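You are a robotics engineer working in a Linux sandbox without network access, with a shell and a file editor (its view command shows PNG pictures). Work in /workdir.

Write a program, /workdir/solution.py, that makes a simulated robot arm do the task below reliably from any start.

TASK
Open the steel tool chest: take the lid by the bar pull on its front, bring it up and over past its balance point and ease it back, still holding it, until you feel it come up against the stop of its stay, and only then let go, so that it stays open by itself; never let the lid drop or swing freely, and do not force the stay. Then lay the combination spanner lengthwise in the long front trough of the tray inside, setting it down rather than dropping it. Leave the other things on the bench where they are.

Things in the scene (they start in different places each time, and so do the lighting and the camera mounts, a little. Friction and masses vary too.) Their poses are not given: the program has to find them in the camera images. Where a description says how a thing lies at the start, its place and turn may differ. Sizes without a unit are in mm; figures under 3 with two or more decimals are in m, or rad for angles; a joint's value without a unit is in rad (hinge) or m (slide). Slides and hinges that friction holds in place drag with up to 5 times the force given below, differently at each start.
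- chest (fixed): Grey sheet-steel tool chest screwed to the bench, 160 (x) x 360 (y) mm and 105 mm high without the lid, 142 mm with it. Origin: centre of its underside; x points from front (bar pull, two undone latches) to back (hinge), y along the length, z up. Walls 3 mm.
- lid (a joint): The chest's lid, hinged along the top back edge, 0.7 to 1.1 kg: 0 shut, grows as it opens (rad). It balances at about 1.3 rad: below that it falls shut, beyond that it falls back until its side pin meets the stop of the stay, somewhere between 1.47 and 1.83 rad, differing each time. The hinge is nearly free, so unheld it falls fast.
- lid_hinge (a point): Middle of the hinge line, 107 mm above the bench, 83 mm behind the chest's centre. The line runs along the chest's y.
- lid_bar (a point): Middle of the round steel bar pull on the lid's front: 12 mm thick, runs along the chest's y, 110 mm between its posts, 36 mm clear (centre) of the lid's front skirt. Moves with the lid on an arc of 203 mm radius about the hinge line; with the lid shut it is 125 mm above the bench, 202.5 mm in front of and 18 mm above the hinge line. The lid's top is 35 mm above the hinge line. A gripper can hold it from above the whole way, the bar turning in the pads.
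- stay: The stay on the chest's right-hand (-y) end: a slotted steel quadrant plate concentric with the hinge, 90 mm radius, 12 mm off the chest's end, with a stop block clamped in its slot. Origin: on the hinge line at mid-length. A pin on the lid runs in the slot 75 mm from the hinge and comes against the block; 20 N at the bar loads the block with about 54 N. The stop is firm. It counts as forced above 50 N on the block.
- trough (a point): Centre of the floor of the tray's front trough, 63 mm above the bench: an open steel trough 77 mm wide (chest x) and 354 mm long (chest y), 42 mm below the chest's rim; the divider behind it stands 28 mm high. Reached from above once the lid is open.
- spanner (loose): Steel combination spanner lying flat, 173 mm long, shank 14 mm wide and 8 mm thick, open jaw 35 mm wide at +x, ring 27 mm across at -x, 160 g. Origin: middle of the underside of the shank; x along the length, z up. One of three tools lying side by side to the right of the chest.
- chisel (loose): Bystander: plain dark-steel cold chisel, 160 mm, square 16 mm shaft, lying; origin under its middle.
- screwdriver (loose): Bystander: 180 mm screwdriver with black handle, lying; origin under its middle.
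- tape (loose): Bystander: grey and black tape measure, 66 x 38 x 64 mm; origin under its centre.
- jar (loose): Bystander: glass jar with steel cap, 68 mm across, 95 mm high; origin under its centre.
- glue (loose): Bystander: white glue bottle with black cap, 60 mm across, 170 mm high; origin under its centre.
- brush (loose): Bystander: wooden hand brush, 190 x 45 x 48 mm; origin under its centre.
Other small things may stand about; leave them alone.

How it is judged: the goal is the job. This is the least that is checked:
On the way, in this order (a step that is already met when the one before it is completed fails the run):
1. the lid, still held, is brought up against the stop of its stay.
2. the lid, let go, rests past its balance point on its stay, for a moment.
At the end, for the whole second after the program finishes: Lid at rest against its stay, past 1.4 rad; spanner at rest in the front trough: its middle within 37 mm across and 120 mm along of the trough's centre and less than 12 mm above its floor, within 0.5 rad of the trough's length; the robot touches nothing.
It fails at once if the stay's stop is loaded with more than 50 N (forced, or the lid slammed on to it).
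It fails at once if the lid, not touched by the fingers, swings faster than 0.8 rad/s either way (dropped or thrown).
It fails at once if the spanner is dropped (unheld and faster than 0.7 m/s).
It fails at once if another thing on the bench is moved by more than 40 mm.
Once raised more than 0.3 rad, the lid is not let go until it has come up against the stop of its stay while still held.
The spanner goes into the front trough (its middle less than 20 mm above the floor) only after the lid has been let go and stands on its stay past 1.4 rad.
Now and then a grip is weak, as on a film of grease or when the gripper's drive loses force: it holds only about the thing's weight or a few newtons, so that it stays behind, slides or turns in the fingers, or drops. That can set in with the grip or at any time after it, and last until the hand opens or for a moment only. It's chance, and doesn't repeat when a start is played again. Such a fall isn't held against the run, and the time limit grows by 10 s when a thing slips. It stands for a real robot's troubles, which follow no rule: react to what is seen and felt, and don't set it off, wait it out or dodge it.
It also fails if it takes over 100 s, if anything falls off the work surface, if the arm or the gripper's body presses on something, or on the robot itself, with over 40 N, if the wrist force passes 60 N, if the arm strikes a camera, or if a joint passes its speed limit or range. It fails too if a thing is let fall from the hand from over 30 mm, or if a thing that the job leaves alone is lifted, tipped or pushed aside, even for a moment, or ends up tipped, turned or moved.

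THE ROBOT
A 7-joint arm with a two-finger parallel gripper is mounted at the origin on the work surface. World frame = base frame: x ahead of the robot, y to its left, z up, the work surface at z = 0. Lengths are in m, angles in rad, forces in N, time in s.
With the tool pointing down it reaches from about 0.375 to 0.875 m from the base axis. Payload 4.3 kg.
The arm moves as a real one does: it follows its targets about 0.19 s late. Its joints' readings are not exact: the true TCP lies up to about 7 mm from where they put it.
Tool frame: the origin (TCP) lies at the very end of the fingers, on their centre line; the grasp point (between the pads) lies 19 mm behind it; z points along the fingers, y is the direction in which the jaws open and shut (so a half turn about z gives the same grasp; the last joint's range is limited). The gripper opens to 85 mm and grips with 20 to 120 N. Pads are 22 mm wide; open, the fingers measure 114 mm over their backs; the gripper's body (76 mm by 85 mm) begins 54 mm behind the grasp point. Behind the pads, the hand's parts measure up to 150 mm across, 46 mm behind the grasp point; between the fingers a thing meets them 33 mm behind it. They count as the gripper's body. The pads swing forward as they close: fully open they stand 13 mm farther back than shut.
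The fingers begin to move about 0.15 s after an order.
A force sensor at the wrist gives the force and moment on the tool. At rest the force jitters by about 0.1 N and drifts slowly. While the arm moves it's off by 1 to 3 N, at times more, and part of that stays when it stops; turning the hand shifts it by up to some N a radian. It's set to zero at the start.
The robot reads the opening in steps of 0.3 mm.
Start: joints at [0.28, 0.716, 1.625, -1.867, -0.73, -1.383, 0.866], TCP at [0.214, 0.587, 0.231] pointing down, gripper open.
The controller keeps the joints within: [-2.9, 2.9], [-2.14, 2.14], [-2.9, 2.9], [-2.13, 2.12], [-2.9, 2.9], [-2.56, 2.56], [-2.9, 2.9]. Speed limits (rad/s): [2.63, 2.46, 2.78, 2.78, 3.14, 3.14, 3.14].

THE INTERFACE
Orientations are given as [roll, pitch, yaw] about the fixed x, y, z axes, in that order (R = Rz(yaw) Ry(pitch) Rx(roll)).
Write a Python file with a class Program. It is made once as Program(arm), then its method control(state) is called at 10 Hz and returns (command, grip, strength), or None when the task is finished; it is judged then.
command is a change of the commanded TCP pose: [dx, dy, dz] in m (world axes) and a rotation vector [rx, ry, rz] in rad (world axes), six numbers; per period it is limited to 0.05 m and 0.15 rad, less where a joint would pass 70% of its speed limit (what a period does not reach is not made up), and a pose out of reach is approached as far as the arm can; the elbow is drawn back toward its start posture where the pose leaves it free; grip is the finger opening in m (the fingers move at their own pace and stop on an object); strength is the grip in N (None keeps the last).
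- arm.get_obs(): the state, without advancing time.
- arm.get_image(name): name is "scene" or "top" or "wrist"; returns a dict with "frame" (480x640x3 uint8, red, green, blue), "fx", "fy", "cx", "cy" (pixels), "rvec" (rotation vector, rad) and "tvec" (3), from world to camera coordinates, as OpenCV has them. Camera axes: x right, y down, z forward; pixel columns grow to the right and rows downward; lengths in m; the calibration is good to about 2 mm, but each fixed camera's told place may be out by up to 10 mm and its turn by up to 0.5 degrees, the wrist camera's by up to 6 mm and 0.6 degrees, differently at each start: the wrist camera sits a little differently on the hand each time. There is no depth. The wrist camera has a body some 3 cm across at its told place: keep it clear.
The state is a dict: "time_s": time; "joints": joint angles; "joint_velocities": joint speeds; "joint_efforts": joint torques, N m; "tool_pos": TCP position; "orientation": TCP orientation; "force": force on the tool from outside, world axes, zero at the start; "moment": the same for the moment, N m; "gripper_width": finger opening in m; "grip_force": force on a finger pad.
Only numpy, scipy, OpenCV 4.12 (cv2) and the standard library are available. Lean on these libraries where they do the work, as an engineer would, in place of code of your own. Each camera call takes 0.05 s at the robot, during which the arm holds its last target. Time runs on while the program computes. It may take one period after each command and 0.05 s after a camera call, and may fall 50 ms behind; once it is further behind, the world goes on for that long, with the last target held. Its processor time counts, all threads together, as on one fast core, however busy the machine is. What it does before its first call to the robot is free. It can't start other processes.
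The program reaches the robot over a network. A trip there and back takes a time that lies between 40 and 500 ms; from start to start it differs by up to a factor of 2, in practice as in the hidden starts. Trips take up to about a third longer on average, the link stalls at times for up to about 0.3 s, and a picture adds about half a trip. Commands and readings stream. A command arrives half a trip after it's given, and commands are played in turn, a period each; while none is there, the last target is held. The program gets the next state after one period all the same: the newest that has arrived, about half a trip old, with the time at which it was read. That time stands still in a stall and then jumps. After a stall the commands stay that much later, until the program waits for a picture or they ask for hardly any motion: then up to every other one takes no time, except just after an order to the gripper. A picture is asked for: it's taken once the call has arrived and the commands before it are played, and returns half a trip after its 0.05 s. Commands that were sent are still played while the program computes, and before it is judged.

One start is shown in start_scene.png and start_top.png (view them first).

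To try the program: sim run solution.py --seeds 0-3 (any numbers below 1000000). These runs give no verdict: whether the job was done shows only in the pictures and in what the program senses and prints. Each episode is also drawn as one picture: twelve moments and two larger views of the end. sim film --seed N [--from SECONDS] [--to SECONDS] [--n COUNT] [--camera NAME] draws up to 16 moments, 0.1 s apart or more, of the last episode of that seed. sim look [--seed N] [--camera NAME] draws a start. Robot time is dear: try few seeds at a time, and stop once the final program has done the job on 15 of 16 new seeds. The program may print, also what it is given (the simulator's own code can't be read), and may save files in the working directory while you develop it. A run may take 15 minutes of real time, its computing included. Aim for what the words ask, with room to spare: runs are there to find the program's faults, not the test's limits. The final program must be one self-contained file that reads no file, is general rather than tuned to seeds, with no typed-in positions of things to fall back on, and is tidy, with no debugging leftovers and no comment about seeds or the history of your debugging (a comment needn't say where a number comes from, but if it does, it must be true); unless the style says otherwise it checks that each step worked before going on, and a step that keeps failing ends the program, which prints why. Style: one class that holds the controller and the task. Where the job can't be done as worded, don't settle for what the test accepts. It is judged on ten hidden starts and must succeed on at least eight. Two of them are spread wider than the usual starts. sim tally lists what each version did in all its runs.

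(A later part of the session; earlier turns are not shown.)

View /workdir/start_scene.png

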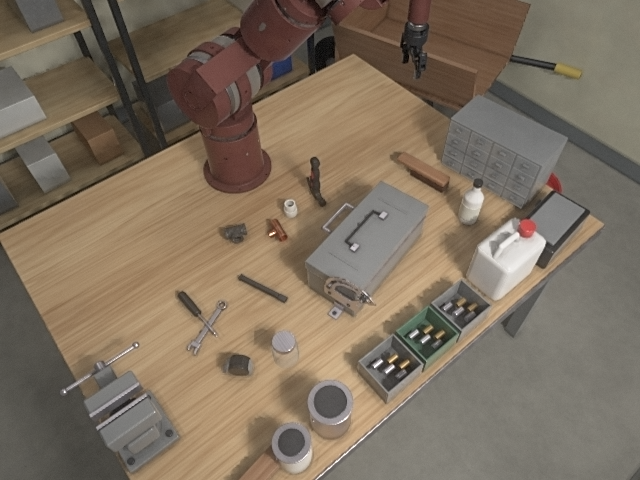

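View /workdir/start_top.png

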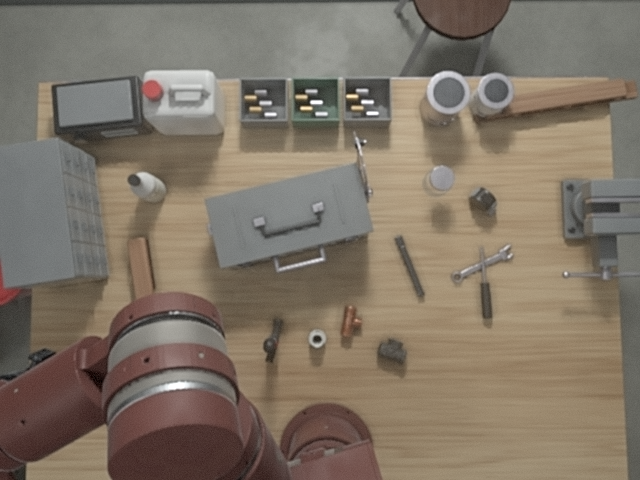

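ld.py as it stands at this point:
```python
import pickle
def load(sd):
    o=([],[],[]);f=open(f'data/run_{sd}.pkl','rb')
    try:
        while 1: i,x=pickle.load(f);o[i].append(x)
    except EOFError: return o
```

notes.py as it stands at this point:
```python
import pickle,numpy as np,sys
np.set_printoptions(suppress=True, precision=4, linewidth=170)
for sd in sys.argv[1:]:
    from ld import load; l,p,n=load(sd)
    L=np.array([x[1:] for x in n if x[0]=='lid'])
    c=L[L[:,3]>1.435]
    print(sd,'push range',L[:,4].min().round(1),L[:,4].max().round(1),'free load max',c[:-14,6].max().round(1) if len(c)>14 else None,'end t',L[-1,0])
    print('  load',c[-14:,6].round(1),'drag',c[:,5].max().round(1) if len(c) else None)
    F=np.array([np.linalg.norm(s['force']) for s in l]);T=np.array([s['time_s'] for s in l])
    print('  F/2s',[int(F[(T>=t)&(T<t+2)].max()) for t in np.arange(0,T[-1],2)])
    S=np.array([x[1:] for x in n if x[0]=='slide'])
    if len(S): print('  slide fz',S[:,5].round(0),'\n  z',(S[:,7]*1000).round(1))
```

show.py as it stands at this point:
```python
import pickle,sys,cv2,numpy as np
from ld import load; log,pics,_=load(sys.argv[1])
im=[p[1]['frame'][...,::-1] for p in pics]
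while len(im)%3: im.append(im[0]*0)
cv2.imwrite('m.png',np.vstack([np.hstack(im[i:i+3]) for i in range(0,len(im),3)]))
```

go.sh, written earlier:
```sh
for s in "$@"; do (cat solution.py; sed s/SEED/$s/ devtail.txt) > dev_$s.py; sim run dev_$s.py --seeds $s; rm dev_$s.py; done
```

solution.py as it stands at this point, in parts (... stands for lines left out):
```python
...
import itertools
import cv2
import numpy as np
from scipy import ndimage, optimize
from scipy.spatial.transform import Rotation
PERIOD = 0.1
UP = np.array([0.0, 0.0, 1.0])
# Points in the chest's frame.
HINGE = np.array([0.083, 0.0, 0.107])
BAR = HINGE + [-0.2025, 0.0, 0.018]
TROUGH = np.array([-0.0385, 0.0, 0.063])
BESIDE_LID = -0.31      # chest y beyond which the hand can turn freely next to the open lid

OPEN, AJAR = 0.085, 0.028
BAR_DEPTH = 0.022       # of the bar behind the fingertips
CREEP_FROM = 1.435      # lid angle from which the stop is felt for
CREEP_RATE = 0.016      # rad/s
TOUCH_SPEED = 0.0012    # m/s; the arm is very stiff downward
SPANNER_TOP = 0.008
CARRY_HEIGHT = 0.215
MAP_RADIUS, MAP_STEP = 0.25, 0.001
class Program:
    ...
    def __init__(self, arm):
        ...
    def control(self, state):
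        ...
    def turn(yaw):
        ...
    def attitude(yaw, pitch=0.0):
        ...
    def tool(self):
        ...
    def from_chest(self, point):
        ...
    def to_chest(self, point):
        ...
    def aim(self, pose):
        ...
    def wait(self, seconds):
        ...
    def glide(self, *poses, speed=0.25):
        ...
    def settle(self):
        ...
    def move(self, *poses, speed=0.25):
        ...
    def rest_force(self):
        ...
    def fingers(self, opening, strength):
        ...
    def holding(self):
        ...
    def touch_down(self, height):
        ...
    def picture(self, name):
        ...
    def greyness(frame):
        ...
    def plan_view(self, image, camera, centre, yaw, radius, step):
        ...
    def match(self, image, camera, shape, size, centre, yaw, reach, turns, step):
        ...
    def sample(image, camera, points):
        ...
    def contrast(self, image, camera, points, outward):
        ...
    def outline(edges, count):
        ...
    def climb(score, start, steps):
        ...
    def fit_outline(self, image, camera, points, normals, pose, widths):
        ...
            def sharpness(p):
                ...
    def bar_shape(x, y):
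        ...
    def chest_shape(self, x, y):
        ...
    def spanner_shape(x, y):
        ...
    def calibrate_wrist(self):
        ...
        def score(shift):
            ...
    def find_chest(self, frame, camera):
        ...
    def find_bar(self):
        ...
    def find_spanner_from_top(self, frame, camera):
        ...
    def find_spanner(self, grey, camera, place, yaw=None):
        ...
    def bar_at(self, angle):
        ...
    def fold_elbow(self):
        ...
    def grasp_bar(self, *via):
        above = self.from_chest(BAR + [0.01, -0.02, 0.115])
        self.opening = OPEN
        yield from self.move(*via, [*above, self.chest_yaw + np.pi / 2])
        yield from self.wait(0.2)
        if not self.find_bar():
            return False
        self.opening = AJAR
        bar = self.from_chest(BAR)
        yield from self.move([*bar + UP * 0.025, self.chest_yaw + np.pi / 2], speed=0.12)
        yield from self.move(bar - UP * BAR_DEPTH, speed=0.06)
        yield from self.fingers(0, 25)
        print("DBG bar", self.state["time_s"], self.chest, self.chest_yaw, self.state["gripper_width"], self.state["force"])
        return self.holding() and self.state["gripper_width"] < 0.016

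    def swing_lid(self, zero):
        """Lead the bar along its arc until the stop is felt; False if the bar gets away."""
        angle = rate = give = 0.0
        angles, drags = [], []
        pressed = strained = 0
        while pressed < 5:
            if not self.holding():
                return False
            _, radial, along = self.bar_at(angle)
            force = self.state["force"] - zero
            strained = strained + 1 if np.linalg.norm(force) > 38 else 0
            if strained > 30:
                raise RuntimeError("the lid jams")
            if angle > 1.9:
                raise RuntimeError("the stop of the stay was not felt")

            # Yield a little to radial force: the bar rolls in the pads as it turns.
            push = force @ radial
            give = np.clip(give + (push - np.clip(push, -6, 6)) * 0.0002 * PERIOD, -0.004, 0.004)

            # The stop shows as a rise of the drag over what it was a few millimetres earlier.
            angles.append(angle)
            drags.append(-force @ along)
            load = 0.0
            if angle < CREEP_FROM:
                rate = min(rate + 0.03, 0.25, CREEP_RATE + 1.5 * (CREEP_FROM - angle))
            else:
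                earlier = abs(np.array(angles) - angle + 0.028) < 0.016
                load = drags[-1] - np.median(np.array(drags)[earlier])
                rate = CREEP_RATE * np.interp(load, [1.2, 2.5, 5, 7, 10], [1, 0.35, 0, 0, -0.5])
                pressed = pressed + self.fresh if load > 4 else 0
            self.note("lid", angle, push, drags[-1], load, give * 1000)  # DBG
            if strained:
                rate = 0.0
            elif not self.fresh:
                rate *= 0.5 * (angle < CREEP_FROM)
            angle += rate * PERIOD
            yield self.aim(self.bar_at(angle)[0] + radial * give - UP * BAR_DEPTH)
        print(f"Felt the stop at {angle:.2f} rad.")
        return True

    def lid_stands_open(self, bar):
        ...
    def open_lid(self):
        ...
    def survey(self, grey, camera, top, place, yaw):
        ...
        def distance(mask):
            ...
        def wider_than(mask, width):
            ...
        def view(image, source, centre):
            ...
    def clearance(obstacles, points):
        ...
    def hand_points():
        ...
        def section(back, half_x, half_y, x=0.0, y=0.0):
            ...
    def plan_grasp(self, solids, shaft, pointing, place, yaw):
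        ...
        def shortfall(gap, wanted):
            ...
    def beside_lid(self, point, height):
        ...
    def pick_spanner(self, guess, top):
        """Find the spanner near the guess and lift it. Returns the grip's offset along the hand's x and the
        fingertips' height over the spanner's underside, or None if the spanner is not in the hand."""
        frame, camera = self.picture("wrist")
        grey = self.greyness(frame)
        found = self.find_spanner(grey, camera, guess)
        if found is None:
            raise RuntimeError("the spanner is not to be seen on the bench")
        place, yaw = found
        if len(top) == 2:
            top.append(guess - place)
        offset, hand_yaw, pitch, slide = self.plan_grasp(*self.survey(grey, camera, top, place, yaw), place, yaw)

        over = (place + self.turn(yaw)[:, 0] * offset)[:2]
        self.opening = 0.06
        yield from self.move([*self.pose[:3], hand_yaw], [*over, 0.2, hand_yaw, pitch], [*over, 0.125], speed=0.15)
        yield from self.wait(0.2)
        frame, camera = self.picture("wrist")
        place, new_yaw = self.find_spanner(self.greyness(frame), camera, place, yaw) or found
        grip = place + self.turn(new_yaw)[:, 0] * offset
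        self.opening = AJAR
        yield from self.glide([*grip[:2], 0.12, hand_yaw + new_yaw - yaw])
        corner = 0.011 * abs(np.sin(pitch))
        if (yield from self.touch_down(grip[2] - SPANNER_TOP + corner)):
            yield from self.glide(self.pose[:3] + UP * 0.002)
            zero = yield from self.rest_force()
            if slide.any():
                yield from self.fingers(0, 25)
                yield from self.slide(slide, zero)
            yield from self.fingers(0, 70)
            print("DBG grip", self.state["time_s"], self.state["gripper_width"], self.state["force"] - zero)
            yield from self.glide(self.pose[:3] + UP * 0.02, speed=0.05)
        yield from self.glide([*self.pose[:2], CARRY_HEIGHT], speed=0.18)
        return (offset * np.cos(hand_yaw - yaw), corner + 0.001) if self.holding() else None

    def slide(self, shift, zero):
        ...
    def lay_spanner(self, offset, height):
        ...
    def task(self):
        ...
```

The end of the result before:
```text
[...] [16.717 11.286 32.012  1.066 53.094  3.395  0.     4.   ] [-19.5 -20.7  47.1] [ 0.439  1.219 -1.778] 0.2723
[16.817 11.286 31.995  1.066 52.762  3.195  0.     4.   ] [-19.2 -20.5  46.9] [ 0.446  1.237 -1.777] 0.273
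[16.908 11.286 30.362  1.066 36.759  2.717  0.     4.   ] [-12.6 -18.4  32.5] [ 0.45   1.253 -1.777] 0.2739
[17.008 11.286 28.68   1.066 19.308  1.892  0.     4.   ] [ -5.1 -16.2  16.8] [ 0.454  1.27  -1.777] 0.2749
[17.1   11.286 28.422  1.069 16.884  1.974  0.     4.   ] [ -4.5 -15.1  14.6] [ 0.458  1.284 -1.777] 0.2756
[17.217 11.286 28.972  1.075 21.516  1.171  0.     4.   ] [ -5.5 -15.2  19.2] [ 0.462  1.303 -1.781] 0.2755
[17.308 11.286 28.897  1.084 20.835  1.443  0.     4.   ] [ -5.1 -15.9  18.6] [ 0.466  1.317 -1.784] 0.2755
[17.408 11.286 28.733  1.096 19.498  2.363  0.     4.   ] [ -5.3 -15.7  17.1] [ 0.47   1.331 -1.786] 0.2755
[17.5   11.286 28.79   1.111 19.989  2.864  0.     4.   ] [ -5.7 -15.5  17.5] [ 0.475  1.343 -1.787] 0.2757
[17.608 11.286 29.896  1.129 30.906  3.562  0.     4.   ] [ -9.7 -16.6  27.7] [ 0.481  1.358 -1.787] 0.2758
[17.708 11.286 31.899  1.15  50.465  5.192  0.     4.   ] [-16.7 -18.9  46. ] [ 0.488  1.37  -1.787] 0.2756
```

```bash
cd /workdir; (cat solution.py; cat <<'E'
_P=Program
np.set_printoptions(suppress=True, precision=2, linewidth=170)
class Program(_P):
    def task(s):
        top=s.picture('top'); s.calibrate_wrist(); s.find_chest(*top)
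        via=yield from s.fold_elbow()
        yield from s.grasp_bar(via)
        for w in (0,8,10,10.5,11,11.3,11.6,11.9,12.2,12.6,12.2,11.9,11.6,11.3,11,10.5,10):
            s.opening,s.strength=w/1000,20
            f=[]
            for _ in range(7):
                yield np.zeros(6); f.append(s.state['grip_force'])
            print(w,round(s.state['gripper_width']*1000,2),np.array(f),s.state['force'])
E
) > probe2.py; sim run probe2.py --seeds 56
```

```text
seed 56: ran (23.84 s, 0.05 s of it while the program computed)
  peaks (forces smoothed over 0.04 s; joint_speed as a share of its limit): {'wrist_N': 18.75, 'joint_speed': 0.48}
  printed:
    DBG bar 10.5083 [0.61 0.06 0.  ] 0.3097958782225252 0.011286000000000001 [-1.74 -1.   18.39]
    0 11.29 [30.39 30.39 30.39 30.39 30.39 30.39 30.39] [-1.7  -1.1  18.36]
    8 11.29 [30.39 30.39 30.39 30.39 30.39 30.39 30.39] [-1.7  -1.04 18.41]
    10 11.29 [30.39 30.39 30.39 30.39 30.39 30.39 30.39] [-1.78 -0.95 18.24]
    10.5 11.29 [30.39 30.39 30.39 30.39 30.39 30.39 30.39] [-1.77 -0.99 18.17]
    11 11.29 [30.39 30.39 30.39 30.39 30.39 30.39 30.39] [-1.74 -1.14 18.3 ]
    11.3 11.29 [30.39 30.39 23.71 20.6  20.6  20.6  20.6 ] [-1.23 -1.12 15.42]
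    11.6 11.63 [20.6  20.6  12.67 11.07 11.07 11.07 11.07] [-0.72 -1.05 12.53]
    11.9 11.97 [11.07 11.07  3.86  2.41  2.4   2.39  2.42] [1.98 0.51 4.05]
    12.2 12.31 [2.48 2.45 0.   0.   0.01 0.01 0.01] [ 0.41  1.38 -0.09]
    12.6 12.65 [0.01 0.01 0.   0.   0.   0.   0.  ] [ 0.46  1.43 -0.13]
    12.2 12.31 [0.   0.   0.   0.01 0.01 0.01 0.01] [ 0.45  1.38 -0.06]
    11.9 11.97 [0.01 0.01 1.27 1.76 1.76 1.76 1.76] [-2.59  0.67  0.84]
    11.6 11.63 [1.76 1.76 5.77 6.94 6.95 6.95 6.95] [-3.27  0.65  2.05]
    11.3 11.63 [ 6.95  6.95 11.71 12.84 12.84 12.84 12.84] [-3.62  0.61  3.36]
    11 11.29 [12.84 12.84 18.61 19.03 19.03 19.03 19.03] [-3.88  0.67  4.94]
    10.5 11.29 [19.03 19.03 19.78 19.78 19.78 19.78 19.78] [-3.99  0.75  5.07]
    10 11.29 [19.78 19.78 19.78 19.78 19.78 19.78 19.78] [-4.05  0.67  5.12]
    Done.
seed 56 drawn, picture: /workdir/pics/film_8_56.png
1 run
```

```bash
cd /workdir; python3 - <<'E'
s=open('solution.py').read()
s=s.replace('''        yield from self.fingers(0, 25)
        print("DBG bar"''','''        yield from self.fingers(BAR_OPENING, 20)
        print("DBG bar"''')
s=s.replace('''        return self.holding() and self.state["gripper_width"] < 0.016
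''','''        return self.state["grip_force"] > 1 and self.state["gripper_width"] < 0.016
''')
s=s.replace('''BAR_DEPTH =''','''BAR_OPENING = 0.0113    # squeezes the 12 mm bar with about BAR_SQUEEZE
BAR_SQUEEZE = 13.0      # N a pad: carries the lid, yet lets the bar turn and slide
BAR_DEPTH =''')
s=s.replace('''        pressed = strained = 0
        while pressed < 5:
            if not self.holding():
                return False
''','''        pressed = strained = empty = 0
        while pressed < 5:
            squeeze = self.state["grip_force"]
            empty = empty + self.fresh if squeeze < 0.3 else 0
            if empty > 4:
                return False
            self.opening = np.clip(self.opening + (squeeze - BAR_SQUEEZE) * 6e-6, 0.0105, BAR_OPENING + 0.0001)
''')
s=s.replace("> 38 else","> 45 else")
s=s.replace('''            if strained:
                rate = 0.0
            elif not self.fresh:
                rate *= 0.5 * (angle < CREEP_FROM)
''','''            if strained or angle >= CREEP_FROM and not self.fresh:
                rate = 0.0
''')
open('solution.py','w').write(s)
E
cat > lid.py <<'E'
from ld import load;import numpy as np,sys
np.set_printoptions(suppress=True, precision=3, linewidth=170)
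l,p,n=load(sys.argv[1])
d={s['time_s']:s for s in l}
for x in [x for x in n if x[0]=='lid'][::int(sys.argv[2])]: print(np.array(x[1:])*[1,1000,1,1,1,1,1,1],d[x[1]]['force'].round(1))
E
bash go.sh 56; python3 lid.py 56 4; python3 notes.py 56; python3 show.py 56; sim tally | tail -2
```

View /workdir/m.png

```text
seed 56: ran (72.23 s, 0.44 s of it while the program computed)
  peaks (forces smoothed over 0.04 s; joint_speed as a share of its limit): {'wrist_N': 50.73, 'joint_speed': 0.58}
  printed:
    DBG top [ 0.5216 -0.2574  0.008 ] 4.119724354387526 0.4518352746963501
    DBG bar 10.6167 [0.6105 0.0554 0.0006] 0.31000520478189475 0.011628000000000001 [-1.6602  0.0464 18.7736]
    Felt the stop at 1.67 rad.
    DBG spanner 39.3 [ 0.5221 -0.2425  0.008 ] 4.16879020478639 0.6697118282318115
    DBG fit [ 0.5221 -0.2433  0.0124  4.1695]
    DBG plan [ 0.5766  0.0074  0.0154 -0.044   1.0279 -0.35  ] [0.0208 0.0342 0.    ] [-0.4377  0.8991 -0.    ]
    DBG spanner 42.8083 [ 0.5201 -0.2409  0.0124] 4.1694650419774915 0.48920315504074097
    DBG fit [ 0.5199 -0.2402  0.0127  4.1633]
    DBG touch 52.1333 0.008470104712276825 0.0030501047122768084 0.0037811705293672344
    DBG grip 57.0417 0.011286000000000001 [  1.7074   0.6926 -11.2327]
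    DBG touch 67.3417 0.06836602931678866 0.06702602931678882 0.06783289514603652
    Done.
seed 56 drawn, picture: /workdir/pics/film_9_56.png
1 run
[ 10.617  11.628  13.635   0.      3.097 -18.392   0.      0.   ] [-1.7  0.  18.8]
[ 11.008  11.628  13.635   0.03    3.646 -18.144   0.      0.   ] [-1.7  0.1 18.6]
[ 11.417  11.628  12.618   0.108 -19.872   2.962   0.     -0.701] [22.5 -8.6 -6.6]
[ 11.808  11.628  12.325   0.208 -13.843   3.367   0.     -1.536] [15.2 -7.6 -7.1]
[12.217 11.628 12.449  0.308 -5.07   3.781  0.    -1.729] [ 5.3 -6.5 -5.3]
[12.617 11.628 12.596  0.408 -1.453  4.804  0.    -1.729] [ 0.8 -6.2 -4.7]
[13.017 11.628 13.248  0.508  9.07   4.884  0.    -1.657] [-8.7 -6.7  1.2]
[13.408 11.628 14.363  0.608 20.993  6.625  0.    -0.806] [-18.1 -10.6   8.6]
[13.817 11.628 15.271  0.708 29.488  7.493  0.     0.768] [-20.9 -20.2  16. ]
[14.208 11.628 16.079  0.808 35.959  8.868  0.     2.983] [-24.4 -20.4  22.7]
[14.617 11.628 12.889  0.908  6.718  3.473  0.     4.   ] [ -2.2 -14.9   3.9]
[15.017 11.628 12.815  1.008  6.651  3.123  0.     4.   ] [ -1.7 -14.1   4.7]
[15.408 11.628 14.371  1.108 22.028  4.15   0.     4.   ] [ -8.6 -12.7  19.2]
[15.8   11.628 15.205  1.208 27.684  4.361  0.     4.   ] [ -8.6 -12.   25.6]
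[16.208 11.628 15.299  1.307 26.262  3.356  0.     4.   ] [ -4.7 -11.4  25.5]
[16.617 11.628 15.165  1.373 23.567  2.009  0.     4.   ] [-4.7 -0.5 23.4]
[17.008 11.628 14.943  1.408 19.644  0.32   0.     4.   ] [-3.3  4.2 19.7]
[17.408 11.628 14.866  1.426 17.675 -0.266  0.     4.   ] [  3.6 -13.9  17.8]
[17.817 11.628 14.928  1.435 17.832 -0.336 -0.616  4.   ] [  4.  -14.5  18. ]
[18.208 11.628 15.002  1.442 18.5   -0.425 -0.416  4.   ] [  4.2 -14.5  18.7]
[18.617 11.628 14.89   1.448 17.088 -0.567 -0.484  4.   ] [  4.6 -14.8  17.3]
[19.008 11.628 14.951  1.455 17.634 -0.401 -0.13   4.   ] [  4.7 -15.2  17.8]
[19.408 11.628 15.039  1.461 18.487 -0.399 -0.063  4.   ] [  4.8 -15.4  18.7]
[19.817 11.628 15.008  1.467 18.095 -0.461 -0.036  4.   ] [  5.1 -15.7  18.3]
[20.208 11.628 15.01   1.474 17.876 -0.701 -0.231  4.   ] [  5.5 -15.7  18.1]
[20.617 11.628 14.818  1.48  15.768 -0.644 -0.144  4.   ] [  5.1 -14.2  15.9]
[21.008 11.628 14.91   1.487 16.722 -0.622 -0.099  4.   ] [  3.9 -10.2  16.9]
[21.408 11.628 14.718  1.493 14.582 -0.938 -0.415  4.   ] [ 2.2 -3.8 14.8]
[21.817 11.628 14.64   1.499 13.89  -1.067 -0.518  4.   ] [-0.2  4.6 14. ]
[22.208 11.628 14.658  1.506 14.066 -0.812 -0.215  4.   ] [-0.4  4.6 14.2]
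[22.617 11.628 14.636  1.512 13.768 -1.013 -0.345  4.   ] [-0.   4.4 13.9]
[23.017 11.628 14.599  1.519 13.246 -0.718  0.056  4.   ] [-0.3  4.4 13.4]
[23.408 11.628 14.583  1.525 13.246 -0.949 -0.014  4.   ] [ 0.   4.5 13.4]
[23.817 11.628 14.465  1.531 11.741 -0.994 -0.034  4.   ] [ 0.2  4.1 11.9]
[24.217 11.628 14.245  1.538  9.182 -0.731  0.238  4.   ] [0.4 2.5 9.3]
[24.617 11.628 13.884  1.544  4.846 -0.791  0.177  4.   ] [ 1. -0.  5.]
[ 25.008  11.628  11.265   1.551 -24.146  -1.649  -0.69    3.23 ] [ -2.    5.8 -24. ]
[ 25.408  11.628  11.086   1.557 -23.119  -1.588  -0.687   1.816] [ -2.1   5.7 -23. ]
[25.817 11.628 12.325  1.563 -8.994 -1.595 -0.679  1.067] [-0.1  2.9 -8.9]
[26.208 11.628 13.764  1.57   7.222 -1.129 -0.173  1.091] [ 2.9 -3.8  7.3]
[26.608 11.628 13.17   1.576  0.297 -1.123  0.214  1.091] [ 3.8 -8.4  0.4]
[27.008 11.628 13.294  1.583  1.727 -0.839  0.55   1.091] [ 3.3 -7.3  1.8]
[27.408 11.628 13.247  1.589  0.942 -0.954  0.435  1.091] [ 3.3 -7.3  1. ]
[27.817 11.628 13.306  1.595  1.349 -0.825  0.347  1.091] [ 3.2 -7.3  1.4]
[28.167 11.628 13.257  1.602  0.922 -1.045  0.02   1.091] [ 3.3 -7.   1. ]
[28.617 11.628 13.103  1.605 -0.717 -1.148 -0.101  1.091] [ 3.2 -7.  -0.7]
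[29.008 11.628 13.165  1.611 -0.11  -0.921  0.06   1.091] [ 3.1 -7.1 -0. ]
[29.417 11.628 13.193  1.618  0.076 -1.325 -0.344  1.091] [ 3.5 -6.9  0.1]
[29.808 11.628 13.208  1.624  0.161 -1.283 -0.304  1.091] [ 3.4 -6.9  0.2]
[30.217 11.628 13.202  1.631  0.342 -1.155 -0.145  1.091] [ 3.3 -6.7  0.3]
[30.608 11.628 13.185  1.637  0.171 -1.158 -0.114  1.091] [ 3.3 -6.8  0.2]
[31.017 11.628 13.202  1.643  0.332 -1.152 -0.101  1.091] [ 3.2 -6.6  0.3]
[31.408 11.628 13.165  1.65  -0.054 -1.304 -0.146  1.091] [ 3.3 -6.5 -0.1]
[31.808 11.628 13.172  1.656  0.227 -1.344 -0.173  1.091] [ 3.3 -6.3  0.2]
[32.208 11.628 13.166  1.663 -0.12  -1.335 -0.128  1.091] [ 3.4 -6.6 -0.2]
[32.617 11.628 13.243  1.669  1.202 -0.857  0.38   1.091] [ 3.  -6.3  1.2]
[33.008 11.628 13.614  1.672  3.61   5.34   6.573  1.091] [-2.5 -7.4  4.7]
56 push range -24.1 36.0 free load max 0.7 end t 33.3083
  load [ 0.1 -0.2 -0.1  0.  -0.2 -0.   0.4  1.8  3.6  4.9  6.6  7.9  9.1  9.8] drag 8.6
  F/2s [0, 1, 1, 2, 2, 26, 34, 39, 30, 24, 24, 15, 24, 9, 8, 7, 12, 2, 2, 2, 2, 1, 2, 1, 1, 1, 56, 41, 2, 3, 3, 2, 2, 30, 28, 1]
  slide fz [ 31.  31.  31.  30.  13.  -6. -11. -11. -11. -12. -12. -12. -12. -12. -11. -12. -11. -11. -11. -11. -12. -12. -11. -12. -11.] 
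  z [3.8 3.8 3.8 3.8 4.  4.4 4.7 5.2 5.7 5.8 5.8 5.8 5.8 5.8 5.8 5.7 5.6 5.6 5.5 5.5 5.4 5.3 5.3 5.3 5.2]
version 7, dev_56.py: 1 runs, on seeds 56; peak wrist force 51 N, highest fall 0 mm, largest shift of a thing to be left alone 0 mm
The program as it stands hasn't run.
```

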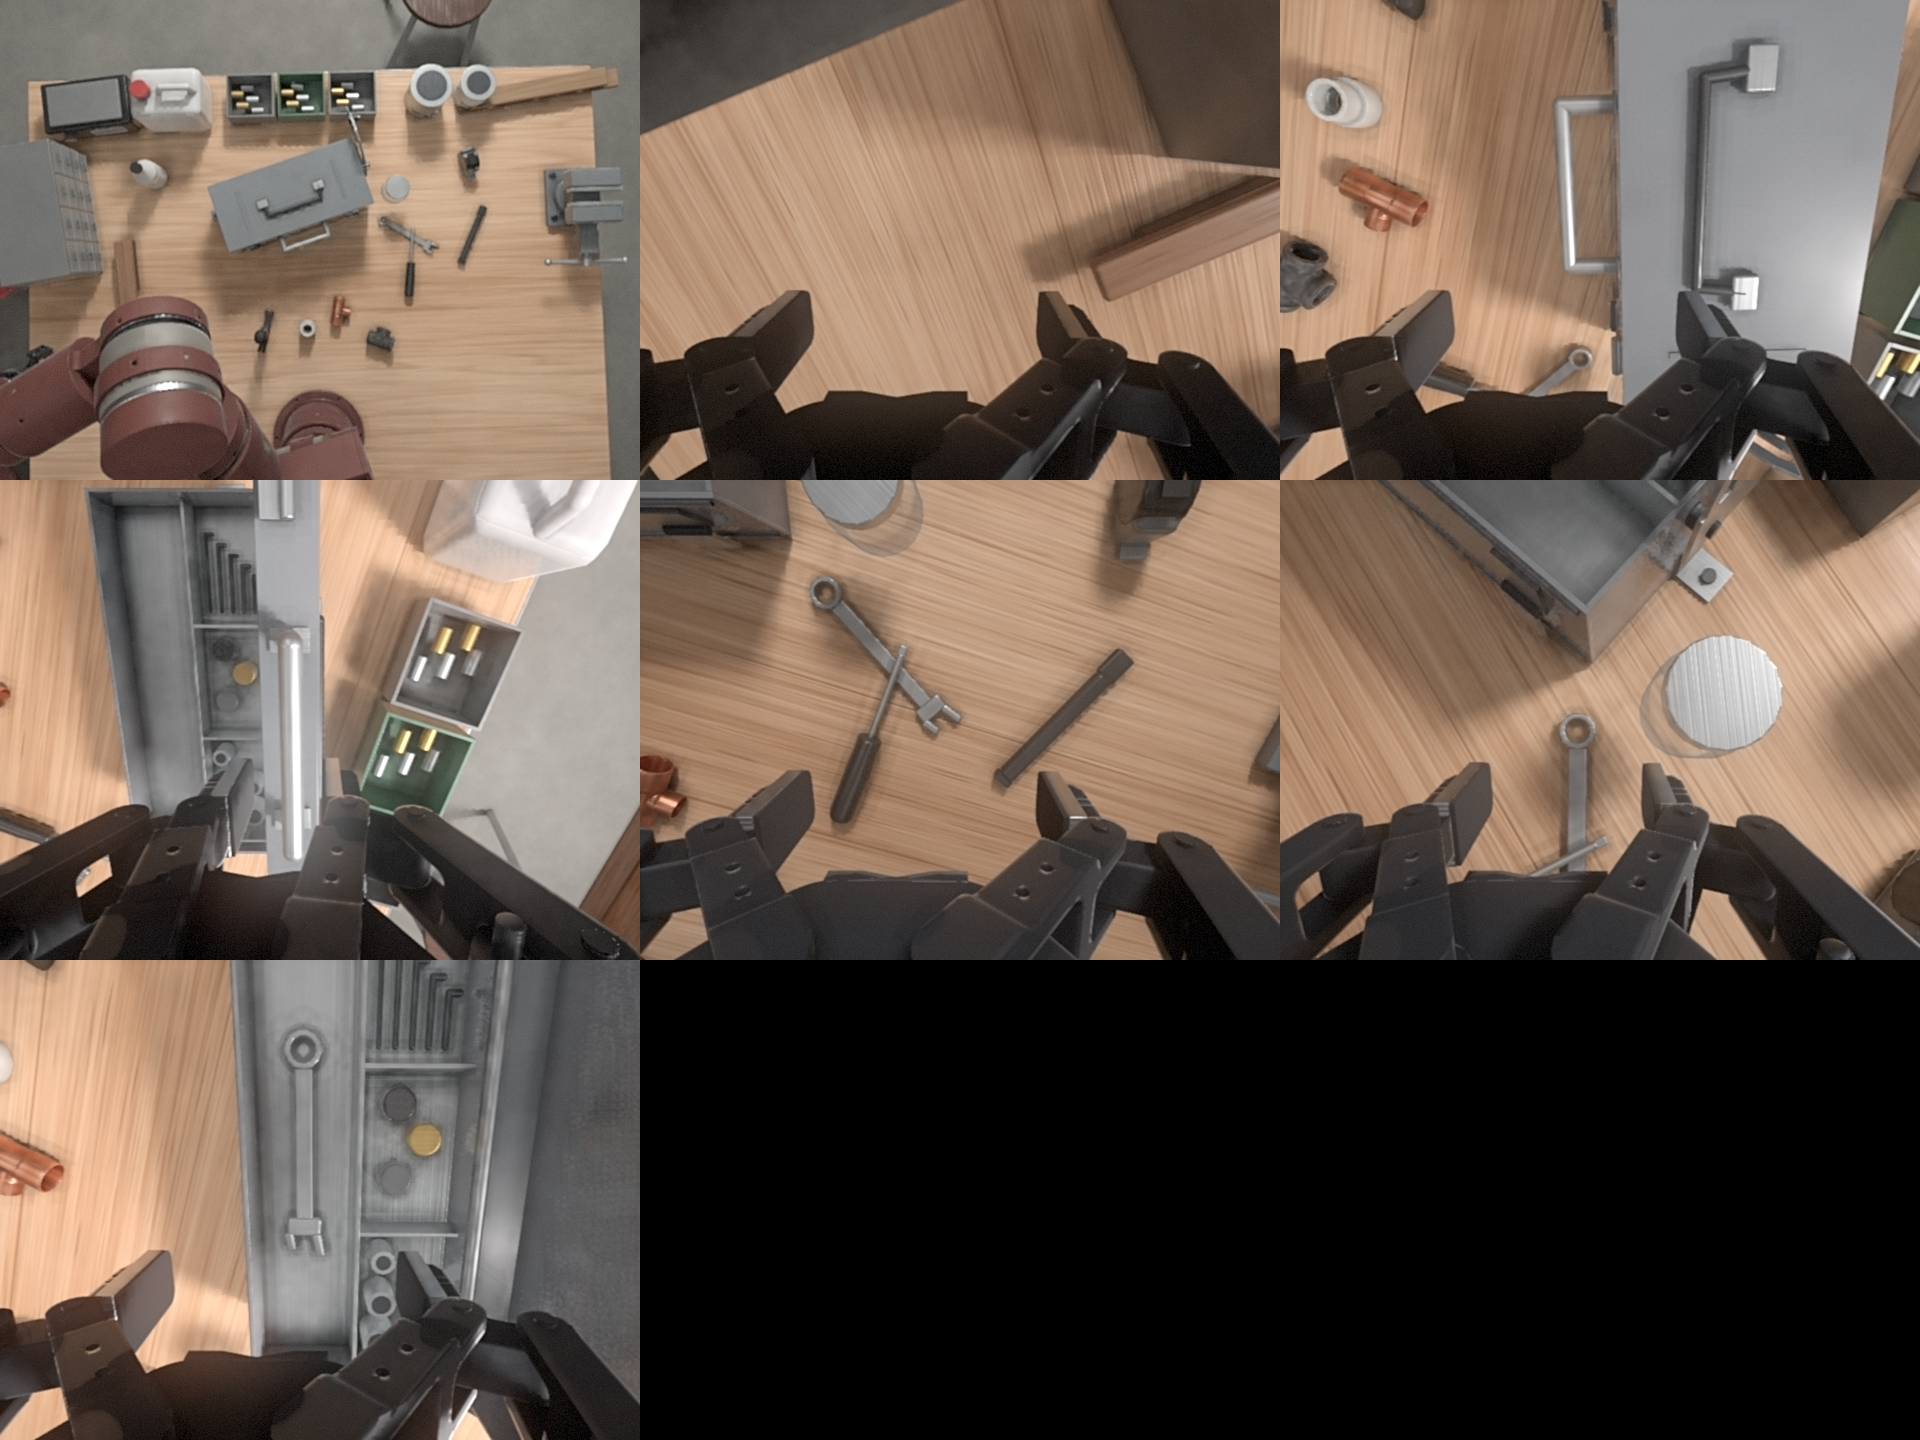

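```bash
cd /workdir; cat > seg.py <<'E'
from ld import load;import numpy as np,sys
np.set_printoptions(suppress=True, precision=1, linewidth=170)
l,p,n=load(sys.argv[1])
for s in l:
    if float(sys.argv[2])<s['time_s']<float(sys.argv[3]): print('%.2f'%s['time_s'],s['pose'][:3]*1000,(s['tool_pos']-s['pose'][:3])*1000,s['force'],'w %.1f g %.0f'%(s['gripper_width']*1000,s['grip_force']),(s['moment']*100).round(),' '.join('%.2f'%q for q in s['joints']))
E
python3 seg.py 56 44 48 | awk 'NR%2'; python3 seg.py 56 51.5 57.5;  python3 seg.py 56 66.5 68.5
```

```text
44.03 [ 542.9 -202.7   48. ] [-0.3 -0.8 38.4] [-1.3 -1.3 -0.1] w 28.0 g 0 [-25.  15.   3.] -1.38 0.75 1.29 -2.12 -0.59 -0.73 -0.81
44.24 [ 542.9 -202.7   30.7] [-0.1 -0.3 31. ] [-0.8 -0.9 -0.5] w 28.0 g 0 [-25.  13.   3.] -1.34 0.77 1.21 -2.12 -0.62 -0.68 -0.82
44.44 [ 542.9 -202.7   21. ] [-0.3 -0.2 20. ] [-0.3 -1.5 -0.2] w 28.0 g 0 [-24.  14.   1.] -1.31 0.80 1.15 -2.12 -0.66 -0.64 -0.81
44.63 [ 542.9 -202.7   15.6] [-0.3  0.9 11.7] [-0.4 -1.1 -0.7] w 28.0 g 0 [-25.  14.   1.] -1.29 0.83 1.13 -2.12 -0.69 -0.62 -0.81
44.83 [ 542.9 -202.7   12.5] [-0.6  0.6  6.7] [-0.6 -1.  -0.3] w 28.0 g 0 [-26.  13.   2.] -1.28 0.84 1.11 -2.12 -0.71 -0.61 -0.80
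45.04 [ 542.9 -202.7   11. ] [-0.8  0.7  3.7] [-0.8 -1.  -0.3] w 28.0 g 0 [-22.  14.   3.] -1.27 0.84 1.10 -2.12 -0.72 -0.60 -0.80
45.23 [ 542.9 -202.7   11. ] [-1.   0.9  1.1] [-0.6 -1.  -0.2] w 28.0 g 0 [-23.  15.   2.] -1.27 0.85 1.09 -2.12 -0.72 -0.60 -0.80
45.43 [ 542.9 -202.7   11. ] [-1.1  1.1  0.2] [-0.4 -1.  -0.2] w 28.0 g 0 [-24.  14.   3.] -1.27 0.85 1.09 -2.12 -0.72 -0.60 -0.79
45.63 [ 542.9 -202.7   10.9] [-1.   0.9  0.3] [-0.6 -1.1 -0.3] w 28.0 g 0 [-24.  13.   2.] -1.27 0.85 1.09 -2.12 -0.73 -0.60 -0.79
45.83 [ 542.9 -202.7   10.6] [-0.   0.1  0.8] [-0.5 -0.9 -0.4] w 28.0 g 0 [-24.  12.   2.] -1.27 0.85 1.09 -2.12 -0.73 -0.60 -0.79
46.02 [ 542.9 -202.7   10.4] [-0.1  0.3  0.7] [-0.5 -0.9 -0.4] w 28.0 g 0 [-23.  14.   2.] -1.27 0.85 1.09 -2.12 -0.73 -0.60 -0.79
46.24 [ 542.9 -202.7   10.1] [-0.1  0.3  0.7] [-0.6 -1.1 -0.4] w 28.0 g 0 [-25.  14.   1.] -1.27 0.85 1.09 -2.12 -0.73 -0.60 -0.79
46.43 [ 542.9 -202.7    9.9] [-0.   0.3  0.7] [-0.5 -1.1 -0.2] w 28.0 g 0 [-25.  14.   2.] -1.27 0.85 1.09 -2.12 -0.73 -0.60 -0.79
46.64 [ 542.9 -202.7    9.7] [-0.1  0.3  0.7] [-0.6 -1.1 -0.3] w 28.0 g 0 [-23.  15.   2.] -1.27 0.85 1.09 -2.12 -0.73 -0.60 -0.79
46.83 [ 542.9 -202.7    9.4] [-0.1  0.3  0.7] [-0.6 -1.  -0.5] w 28.0 g 0 [-22.  13.   2.] -1.27 0.85 1.09 -2.12 -0.73 -0.60 -0.79
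47.02 [ 542.9 -202.7    9.2] [-0.1  0.3  0.7] [-0.5 -1.  -0.5] w 28.0 g 0 [-27.  14.   3.] -1.27 0.85 1.08 -2.12 -0.73 -0.60 -0.79
47.24 [ 542.9 -202.7    8.9] [0.2 0.1 0.8] [-0.5 -1.1 -0.3] w 28.0 g 0 [-23.  15.   1.] -1.27 0.85 1.08 -2.12 -0.73 -0.60 -0.79
47.44 [ 542.9 -202.7    8.7] [ 0.4 -0.1  0.9] [-0.6 -1.1 -0.3] w 28.0 g 0 [-23.  14.   3.] -1.27 0.85 1.08 -2.12 -0.73 -0.59 -0.79
47.64 [ 542.9 -202.7    8.5] [ 0.3 -0.   0.9] [-0.5 -1.  -0.4] w 28.0 g 0 [-23.  12.   1.] -1.27 0.85 1.08 -2.12 -0.73 -0.59 -0.79
47.84 [ 542.9 -202.7    8.2] [0.3 0.  0.9] [-0.5 -1.  -0.3] w 28.0 g 0 [-23.  12.   2.] -1.27 0.85 1.08 -2.12 -0.73 -0.59 -0.79
51.53 [ 542.9 -202.7    3.8] [-0.1  0.3  0.7] [-0.5 -1.1 -0.4] w 28.0 g 0 [-23.  14.   1.] -1.26 0.86 1.07 -2.12 -0.74 -0.59 -0.79
51.64 [ 542.9 -202.7    3.7] [-0.2  0.3  0.7] [-0.4 -1.1 -0.3] w 28.0 g 0 [-23.  14.   3.] -1.26 0.86 1.07 -2.12 -0.74 -0.59 -0.79
51.73 [ 542.9 -202.7    3.5] [-0.1  0.3  0.7] [-0.5 -1.1 -0.2] w 28.0 g 0 [-22.  13.   3.] -1.26 0.86 1.07 -2.12 -0.74 -0.59 -0.79
51.83 [ 542.9 -202.7    3.4] [-0.2  0.4  0.7] [-0.5 -1.  -0.3] w 28.0 g 0 [-21.  14.   2.] -1.26 0.86 1.07 -2.12 -0.74 -0.59 -0.79
51.93 [ 542.9 -202.7    3.3] [-0.2  0.4  0.7] [-0.5 -1.1 -0.2] w 28.0 g 0 [-22.  12.   1.] -1.26 0.86 1.07 -2.12 -0.74 -0.59 -0.79
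52.02 [ 542.9 -202.7    3.2] [-0.2  0.4  0.7] [-0.7 -1.3  1.2] w 28.0 g 1 [-19.  11.   2.] -1.26 0.86 1.07 -2.12 -0.74 -0.59 -0.79
52.13 [ 542.9 -202.7    3.1] [-0.1  0.4  0.7] [-1.  -1.3  3.5] w 28.0 g 2 [-10.  11.   5.] -1.26 0.86 1.07 -2.12 -0.74 -0.59 -0.79
52.24 [ 542.9 -202.7    3.5] [-0.1  0.4  0.2] [-1.7 -1.6  6.5] w 28.0 g 3 [-1. 12.  4.] -1.26 0.86 1.07 -2.12 -0.74 -0.59 -0.79
52.34 [ 542.9 -202.7    4. ] [-0.1  0.4 -0.3] [-2.3 -1.8  9.3] w 28.0 g 5 [12. 16.  8.] -1.26 0.86 1.07 -2.12 -0.74 -0.59 -0.79
52.44 [ 542.9 -202.7    4.5] [-0.1  0.4 -0.8] [-2.4 -1.7  9.6] w 28.0 g 5 [12. 15. 10.] -1.26 0.86 1.07 -2.12 -0.74 -0.59 -0.79
52.53 [ 542.9 -202.7    5. ] [-0.1  0.4 -1.3] [-2.5 -1.7  9.6] w 28.0 g 5 [13. 14.  9.] -1.26 0.86 1.07 -2.12 -0.74 -0.59 -0.79
52.64 [ 542.9 -202.7    5.5] [-0.1  0.4 -1.8] [-2.5 -1.8  9.7] w 28.0 g 5 [13. 14.  9.] -1.26 0.86 1.07 -2.12 -0.74 -0.59 -0.79
52.74 [ 542.9 -202.7    5.5] [-0.1  0.4 -1.8] [-2.4 -1.7  9.7] w 28.0 g 5 [13. 13.  9.] -1.26 0.86 1.07 -2.12 -0.74 -0.59 -0.79
52.83 [ 542.9 -202.7    5.5] [-0.1  0.4 -1.9] [-2.4 -1.7  9.7] w 28.0 g 5 [11. 13. 10.] -1.26 0.86 1.07 -2.12 -0.74 -0.59 -0.79
52.94 [ 542.9 -202.7    5.5] [-0.1  0.4 -1.8] [-2.4 -1.8  9.7] w 28.0 g 5 [13. 14.  9.] -1.26 0.86 1.07 -2.12 -0.74 -0.59 -0.79
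53.03 [ 542.9 -202.7    5.5] [-0.1  0.4 -1.9] [-2.4 -1.8  9.7] w 28.0 g 5 [12. 14. 10.] -1.26 0.86 1.07 -2.12 -0.74 -0.59 -0.79
53.13 [ 542.9 -202.7    5.5] [-0.1  0.4 -1.8] [-2.3 -1.8  9.6] w 28.0 g 5 [12. 13. 10.] -1.26 0.86 1.07 -2.12 -0.74 -0.59 -0.79
53.23 [ 542.9 -202.7    5.5] [-0.1  0.3 -1.8] [ 0.1 -3.6 13.4] w 26.7 g 7 [  1. -37.  -8.] -1.26 0.86 1.07 -2.12 -0.74 -0.59 -0.79
53.34 [ 542.9 -202.7    5.5] [-0.   0.3 -1.7] [-14.9  -0.7  54.8] w 13.0 g 44 [282. 127.  87.] -1.26 0.86 1.07 -2.12 -0.74 -0.59 -0.79
53.43 [ 542.9 -202.7    5.5] [-0.   0.3 -1.7] [-11.2  -1.4  42.4] w 13.0 g 41 [190.  76.  59.] -1.26 0.86 1.07 -2.12 -0.74 -0.59 -0.79
53.54 [ 542.9 -202.7    5.5] [-0.   0.4 -1.7] [-10.8  -1.4  41. ] w 13.0 g 41 [178.  71.  57.] -1.26 0.86 1.07 -2.12 -0.74 -0.59 -0.79
53.64 [ 542.9 -202.7    5.5] [-0.1  0.4 -1.7] [-10.8  -1.6  40.9] w 13.0 g 41 [179.  74.  58.] -1.26 0.86 1.07 -2.12 -0.74 -0.59 -0.79
53.73 [ 542.9 -202.7    5.5] [-0.   0.4 -1.7] [-10.8  -1.6  41. ] w 13.0 g 41 [180.  72.  59.] -1.26 0.86 1.07 -2.12 -0.74 -0.59 -0.79
53.83 [ 543.8 -204.4    5.5] [-0.9  2.  -1.7] [-10.9  -1.6  41. ] w 13.0 g 41 [179.  73.  56.] -1.26 0.86 1.07 -2.12 -0.74 -0.59 -0.79
53.93 [ 544.7 -206.1    5.6] [-1.8  3.7 -1.8] [-10.8  -1.5  41. ] w 13.0 g 41 [180.  74.  58.] -1.26 0.86 1.07 -2.12 -0.74 -0.59 -0.79
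54.03 [ 545.6 -207.7    5.6] [-2.7  5.4 -1.8] [-12.8   0.4  39.9] w 13.0 g 41 [209. 111.  72.] -1.26 0.86 1.07 -2.12 -0.74 -0.59 -0.79
54.13 [ 546.4 -209.4    5.7] [-3.5  6.9 -1.7] [-13.    9.7  22.4] w 13.0 g 34 [291. 173.  99.] -1.26 0.86 1.07 -2.11 -0.74 -0.59 -0.79
54.23 [ 547.3 -211.1    5.8] [-3.5  7.8 -1.4] [-5.   2.6  3.9] w 13.0 g 27 [65. 81. 35.] -1.26 0.86 1.07 -2.11 -0.74 -0.59 -0.80
54.33 [ 548.2 -212.8    5.7] [-2.4  7.5 -1. ] [-0.6 -1.  -1.5] w 13.0 g 24 [-25.  16.   4.] -1.26 0.87 1.07 -2.11 -0.74 -0.60 -0.80
54.44 [ 549.1 -214.5    5.6] [-2.1  6.5 -0.5] [-0.7 -1.3 -1.7] w 13.0 g 24 [-27.  16.   2.] -1.26 0.87 1.08 -2.10 -0.74 -0.60 -0.80
54.54 [ 550.  -216.2    5.6] [-2.1  6.1  0.1] [-0.6 -0.8 -1.7] w 13.0 g 24 [-24.  14.   2.] -1.27 0.87 1.08 -2.09 -0.73 -0.61 -0.81
54.63 [ 550.8 -217.9    5.5] [-2.3  5.8  0.3] [-0.8 -1.1 -1.9] w 13.0 g 24 [-25.  15.   1.] -1.27 0.87 1.08 -2.09 -0.73 -0.61 -0.81
54.73 [ 551.7 -219.6    5.5] [-2.8  5.4  0.3] [-1.  -1.5 -1.9] w 13.0 g 24 [-26.  15.   5.] -1.27 0.88 1.08 -2.08 -0.73 -0.62 -0.82
54.84 [ 552.6 -221.2    5.4] [-2.7  5.1  0.4] [-0.6 -1.  -2.1] w 13.0 g 24 [-26.  13.   4.] -1.27 0.88 1.08 -2.08 -0.73 -0.62 -0.82
54.93 [ 553.5 -222.9    5.3] [-2.7  5.3  0.5] [-0.8 -0.9 -2. ] w 13.0 g 24 [-26.  15.   4.] -1.28 0.88 1.09 -2.07 -0.73 -0.63 -0.82
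55.04 [ 554.4 -224.6    5.3] [-2.6  5.3  0.5] [-0.7 -1.2 -2. ] w 13.0 g 24 [-26.  16.   2.] -1.28 0.88 1.09 -2.07 -0.73 -0.63 -0.83
55.13 [ 555.2 -226.3    5.2] [-2.7  5.5  0.5] [-0.7 -0.9 -1.8] w 13.0 g 24 [-26.  16.   4.] -1.28 0.89 1.09 -2.06 -0.73 -0.64 -0.83
55.24 [ 556.1 -228.     5.2] [-2.6  5.3  0.5] [-0.9 -1.2 -1.9] w 13.0 g 24 [-27.  17.   2.] -1.28 0.89 1.09 -2.06 -0.73 -0.64 -0.83
55.34 [ 557.  -229.7    5.1] [-2.6  5.3  0.5] [-0.6 -1.1 -1.5] w 13.0 g 24 [-26.  16.   2.] -1.28 0.89 1.09 -2.05 -0.73 -0.65 -0.84
55.42 [ 557.9 -231.4    5. ] [-2.8  5.6  0.6] [-0.7 -1.  -1.5] w 13.0 g 24 [-25.  16.   3.] -1.28 0.89 1.09 -2.05 -0.73 -0.65 -0.84
55.53 [ 558.8 -233.1    5. ] [-2.7  5.4  0.6] [-0.8 -0.8 -1.7] w 13.0 g 24 [-25.  14.   1.] -1.28 0.90 1.09 -2.04 -0.73 -0.66 -0.84
55.63 [ 559.7 -234.8    4.9] [-2.7  5.4  0.6] [-0.7 -1.1 -1.8] w 13.0 g 24 [-24.  16.   3.] -1.28 0.90 1.09 -2.04 -0.73 -0.66 -0.84
55.74 [ 560.5 -236.4    4.9] [-2.6  5.3  0.6] [-0.7 -0.9 -2. ] w 13.0 g 24 [-25.  15.   2.] -1.29 0.90 1.10 -2.03 -0.73 -0.67 -0.85
55.83 [ 561.4 -238.1    4.8] [-2.7  5.5  0.6] [-0.5 -1.  -2. ] w 13.0 g 24 [-26.  15.   2.] -1.29 0.90 1.10 -2.03 -0.73 -0.67 -0.85
55.92 [ 561.4 -238.1    4.7] [-1.9  3.9  0.6] [-0.8 -0.9 -1.8] w 13.0 g 24 [-26.  15.   2.] -1.29 0.91 1.10 -2.02 -0.73 -0.67 -0.85
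56.02 [ 561.4 -238.1    4.7] [-1.   2.2  0.6] [-0.6 -1.1 -1.8] w 13.0 g 24 [-26.  17.   2.] -1.29 0.91 1.10 -2.02 -0.73 -0.68 -0.86
56.12 [ 561.4 -238.1    4.6] [-0.2  0.9  0.6] [-0.5 -1.1 -1.7] w 13.0 g 24 [-27.  15.   1.] -1.29 0.91 1.10 -2.01 -0.73 -0.68 -0.86
56.24 [ 561.4 -238.1    4.6] [0.1 0.4 0.5] [-0.5 -1.1 -1.7] w 13.0 g 24 [-25.  15.   3.] -1.29 0.91 1.10 -2.01 -0.73 -0.68 -0.86
56.34 [ 561.4 -238.1    4.6] [-0.1  0.4  0.5] [-0.6 -1.1 -1.6] w 13.0 g 24 [-25.  14.   3.] -1.29 0.91 1.10 -2.01 -0.73 -0.68 -0.86
56.43 [ 561.4 -238.1    4.6] [-0.1  0.4  0.5] [-0.6 -0.9 -1.6] w 11.3 g 72 [-26.  15.   0.] -1.29 0.91 1.10 -2.01 -0.73 -0.68 -0.86
56.52 [ 561.4 -238.1    4.6] [-0.1  0.4  0.5] [-0.6 -1.  -1.7] w 11.3 g 72 [-26.  15.   1.] -1.29 0.91 1.10 -2.01 -0.73 -0.68 -0.86
56.63 [ 561.4 -238.1    4.6] [-0.1  0.4  0.5] [-0.5 -1.1 -1.6] w 11.3 g 72 [-26.  15.   1.] -1.29 0.91 1.10 -2.01 -0.73 -0.68 -0.86
56.73 [ 561.4 -238.1    4.6] [-0.1  0.4  0.5] [-0.7 -1.  -1.6] w 11.3 g 72 [-25.  14.   3.] -1.29 0.91 1.10 -2.01 -0.73 -0.68 -0.86
56.84 [ 561.4 -238.1    4.6] [-0.1  0.4  0.5] [-0.6 -1.1 -1.6] w 11.3 g 72 [-27.  16.   4.] -1.29 0.91 1.10 -2.01 -0.73 -0.68 -0.86
56.94 [ 561.4 -238.1    4.6] [0.  0.3 0.5] [-0.8 -1.  -1.6] w 11.3 g 72 [-28.  16.   0.] -1.29 0.91 1.10 -2.01 -0.73 -0.68 -0.86
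57.04 [ 561.4 -238.1    4.6] [0.3 0.  0.6] [-0.7 -1.1 -1.5] w 11.3 g 72 [-27.  16.   1.] -1.29 0.91 1.10 -2.01 -0.73 -0.68 -0.86
57.12 [ 561.4 -238.1    5.8] [ 0.3  0.1 -0.7] [-0.7 -0.9 -1.7] w 11.3 g 72 [-28.  16.   4.] -1.29 0.91 1.10 -2.01 -0.73 -0.68 -0.86
57.24 [ 561.4 -238.1    8.3] [ 0.3  0.1 -3.3] [-0.8 -1.  -1.5] w 11.3 g 72 [-30.  15.   3.] -1.29 0.91 1.10 -2.01 -0.73 -0.68 -0.86
57.33 [ 561.4 -238.1   12.1] [ 0.2  0.1 -7.1] [-0.7 -1.1 -1.9] w 11.3 g 72 [-27.  14.   2.] -1.29 0.91 1.10 -2.01 -0.73 -0.68 -0.86
57.42 [ 561.4 -238.1   17.1] [ -0.2   0.5 -11.8] [-0.6 -1.2 -2. ] w 11.3 g 72 [-29.  17.   1.] -1.29 0.91 1.10 -2.01 -0.73 -0.69 -0.86
66.54 [560.4  85.5  67.9] [0.  0.2 0.8] [ 0.7  0.6 -1.6] w 11.3 g 72 [-26. -12.  -1.] -0.92 0.94 1.44 -2.06 -0.71 -0.99 -1.04
66.59 [560.4  85.5  67.7] [0.  0.2 0.9] [ 0.6  0.6 -1.7] w 11.3 g 72 [-24. -12.  -3.] -0.92 0.94 1.44 -2.06 -0.71 -0.99 -1.04
66.59 [560.4  85.5  67.6] [0.  0.2 1. ] [ 0.6  0.6 -1.7] w 11.3 g 72 [-24. -12.  -3.] -0.92 0.94 1.44 -2.06 -0.71 -0.99 -1.04
66.83 [560.4  85.5  67.6] [0.  0.2 0.7] [ 0.8  0.5 -1.6] w 11.3 g 72 [-25. -12.  -2.] -0.92 0.94 1.44 -2.06 -0.71 -0.99 -1.04
66.94 [560.4  85.5  67.5] [0.  0.2 0.7] [ 0.8  0.5 -1.5] w 11.3 g 72 [-25. -11.  -1.] -0.92 0.94 1.44 -2.06 -0.71 -0.99 -1.04
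67.03 [560.4  85.5  67.4] [0.  0.2 0.7] [ 0.7  0.7 -1.4] w 11.3 g 72 [-26. -12.  -2.] -0.92 0.94 1.44 -2.06 -0.71 -0.99 -1.04
67.14 [560.4  85.5  67.3] [0.  0.2 0.7] [ 0.7  0.6 -0.7] w 11.3 g 72 [-23. -10.  -0.] -0.92 0.94 1.44 -2.06 -0.71 -0.99 -1.04
67.23 [560.4  85.5  67.1] [0.1 0.2 0.8] [0.3 0.4 1.2] w 11.3 g 73 [-16.   0.   3.] -0.92 0.94 1.44 -2.06 -0.71 -0.99 -1.04
67.34 [560.4  85.5  67. ] [0.1 0.2 0.8] [-0.4 -0.1  4.1] w 11.3 g 75 [-9. 15.  5.] -0.92 0.94 1.44 -2.06 -0.71 -0.99 -1.04
67.44 [560.4  85.5  67.4] [0.1 0.3 0.3] [-0.8 -0.7  7.6] w 11.3 g 77 [ 4. 36. 10.] -0.92 0.94 1.44 -2.06 -0.71 -0.99 -1.04
67.54 [560.4  85.5  67.4] [0.1 0.3 0.3] [-1.5 -1.2 10.1] w 11.3 g 78 [ 7. 48. 14.] -0.92 0.94 1.44 -2.06 -0.71 -0.99 -1.04
67.63 [560.4  85.5  67.4] [0.1 0.3 0.3] [-1.4 -1.2 10.2] w 11.3 g 78 [ 8. 49. 13.] -0.92 0.94 1.44 -2.06 -0.71 -0.99 -1.04
67.74 [560.4  85.5  67.4] [0.1 0.3 0.3] [-0.2  0.3  1.2] w 14.7 g 1 [-17.  14.   4.] -0.92 0.94 1.44 -2.06 -0.71 -0.99 -1.04
67.83 [560.4  85.5  67.4] [0.5 0.7 0.4] [ 3.3  2.6 29.8] w 27.4 g 0 [ 91. 108. -20.] -0.92 0.94 1.44 -2.06 -0.71 -0.99 -1.04
67.94 [560.4  85.5  67.4] [0.5 0.6 0.4] [-3.6  1.3 26.1] w 28.0 g 0 [ 65. 184.   6.] -0.92 0.94 1.44 -2.06 -0.71 -0.99 -1.04
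68.03 [560.4  85.5  67.4] [0.6 0.6 0.4] [ 6.1 -3.2 24.9] w 28.0 g 0 [-5. 41.  1.] -0.92 0.94 1.44 -2.06 -0.71 -0.99 -1.04
68.13 [560.4  85.5  67.4] [0.5 0.6 0.4] [ 3.5  0.9 23. ] w 28.0 g 0 [29. 78. -1.] -0.92 0.94 1.44 -2.06 -0.71 -0.99 -1.04
68.23 [560.4  85.5  67.4] [0.5 0.6 0.4] [-5.6 -0.4 27.8] w 28.0 g 0 [ 45. 217.  18.] -0.92 0.94 1.44 -2.06 -0.71 -0.99 -1.04
68.33 [560.4  85.5  70. ] [ 0.5  0.6 -2.2] [-2.   0.8 25.2] w 28.0 g 0 [ 50. 159.   5.] -0.92 0.94 1.44 -2.06 -0.71 -0.99 -1.04
68.43 [560.4  85.5  75.2] [ 0.5  0.6 -7.4] [-1.9  0.6 25. ] w 28.0 g 0 [ 52. 158.   4.] -0.92 0.94 1.44 -2.06 -0.71 -0.99 -1.04
```

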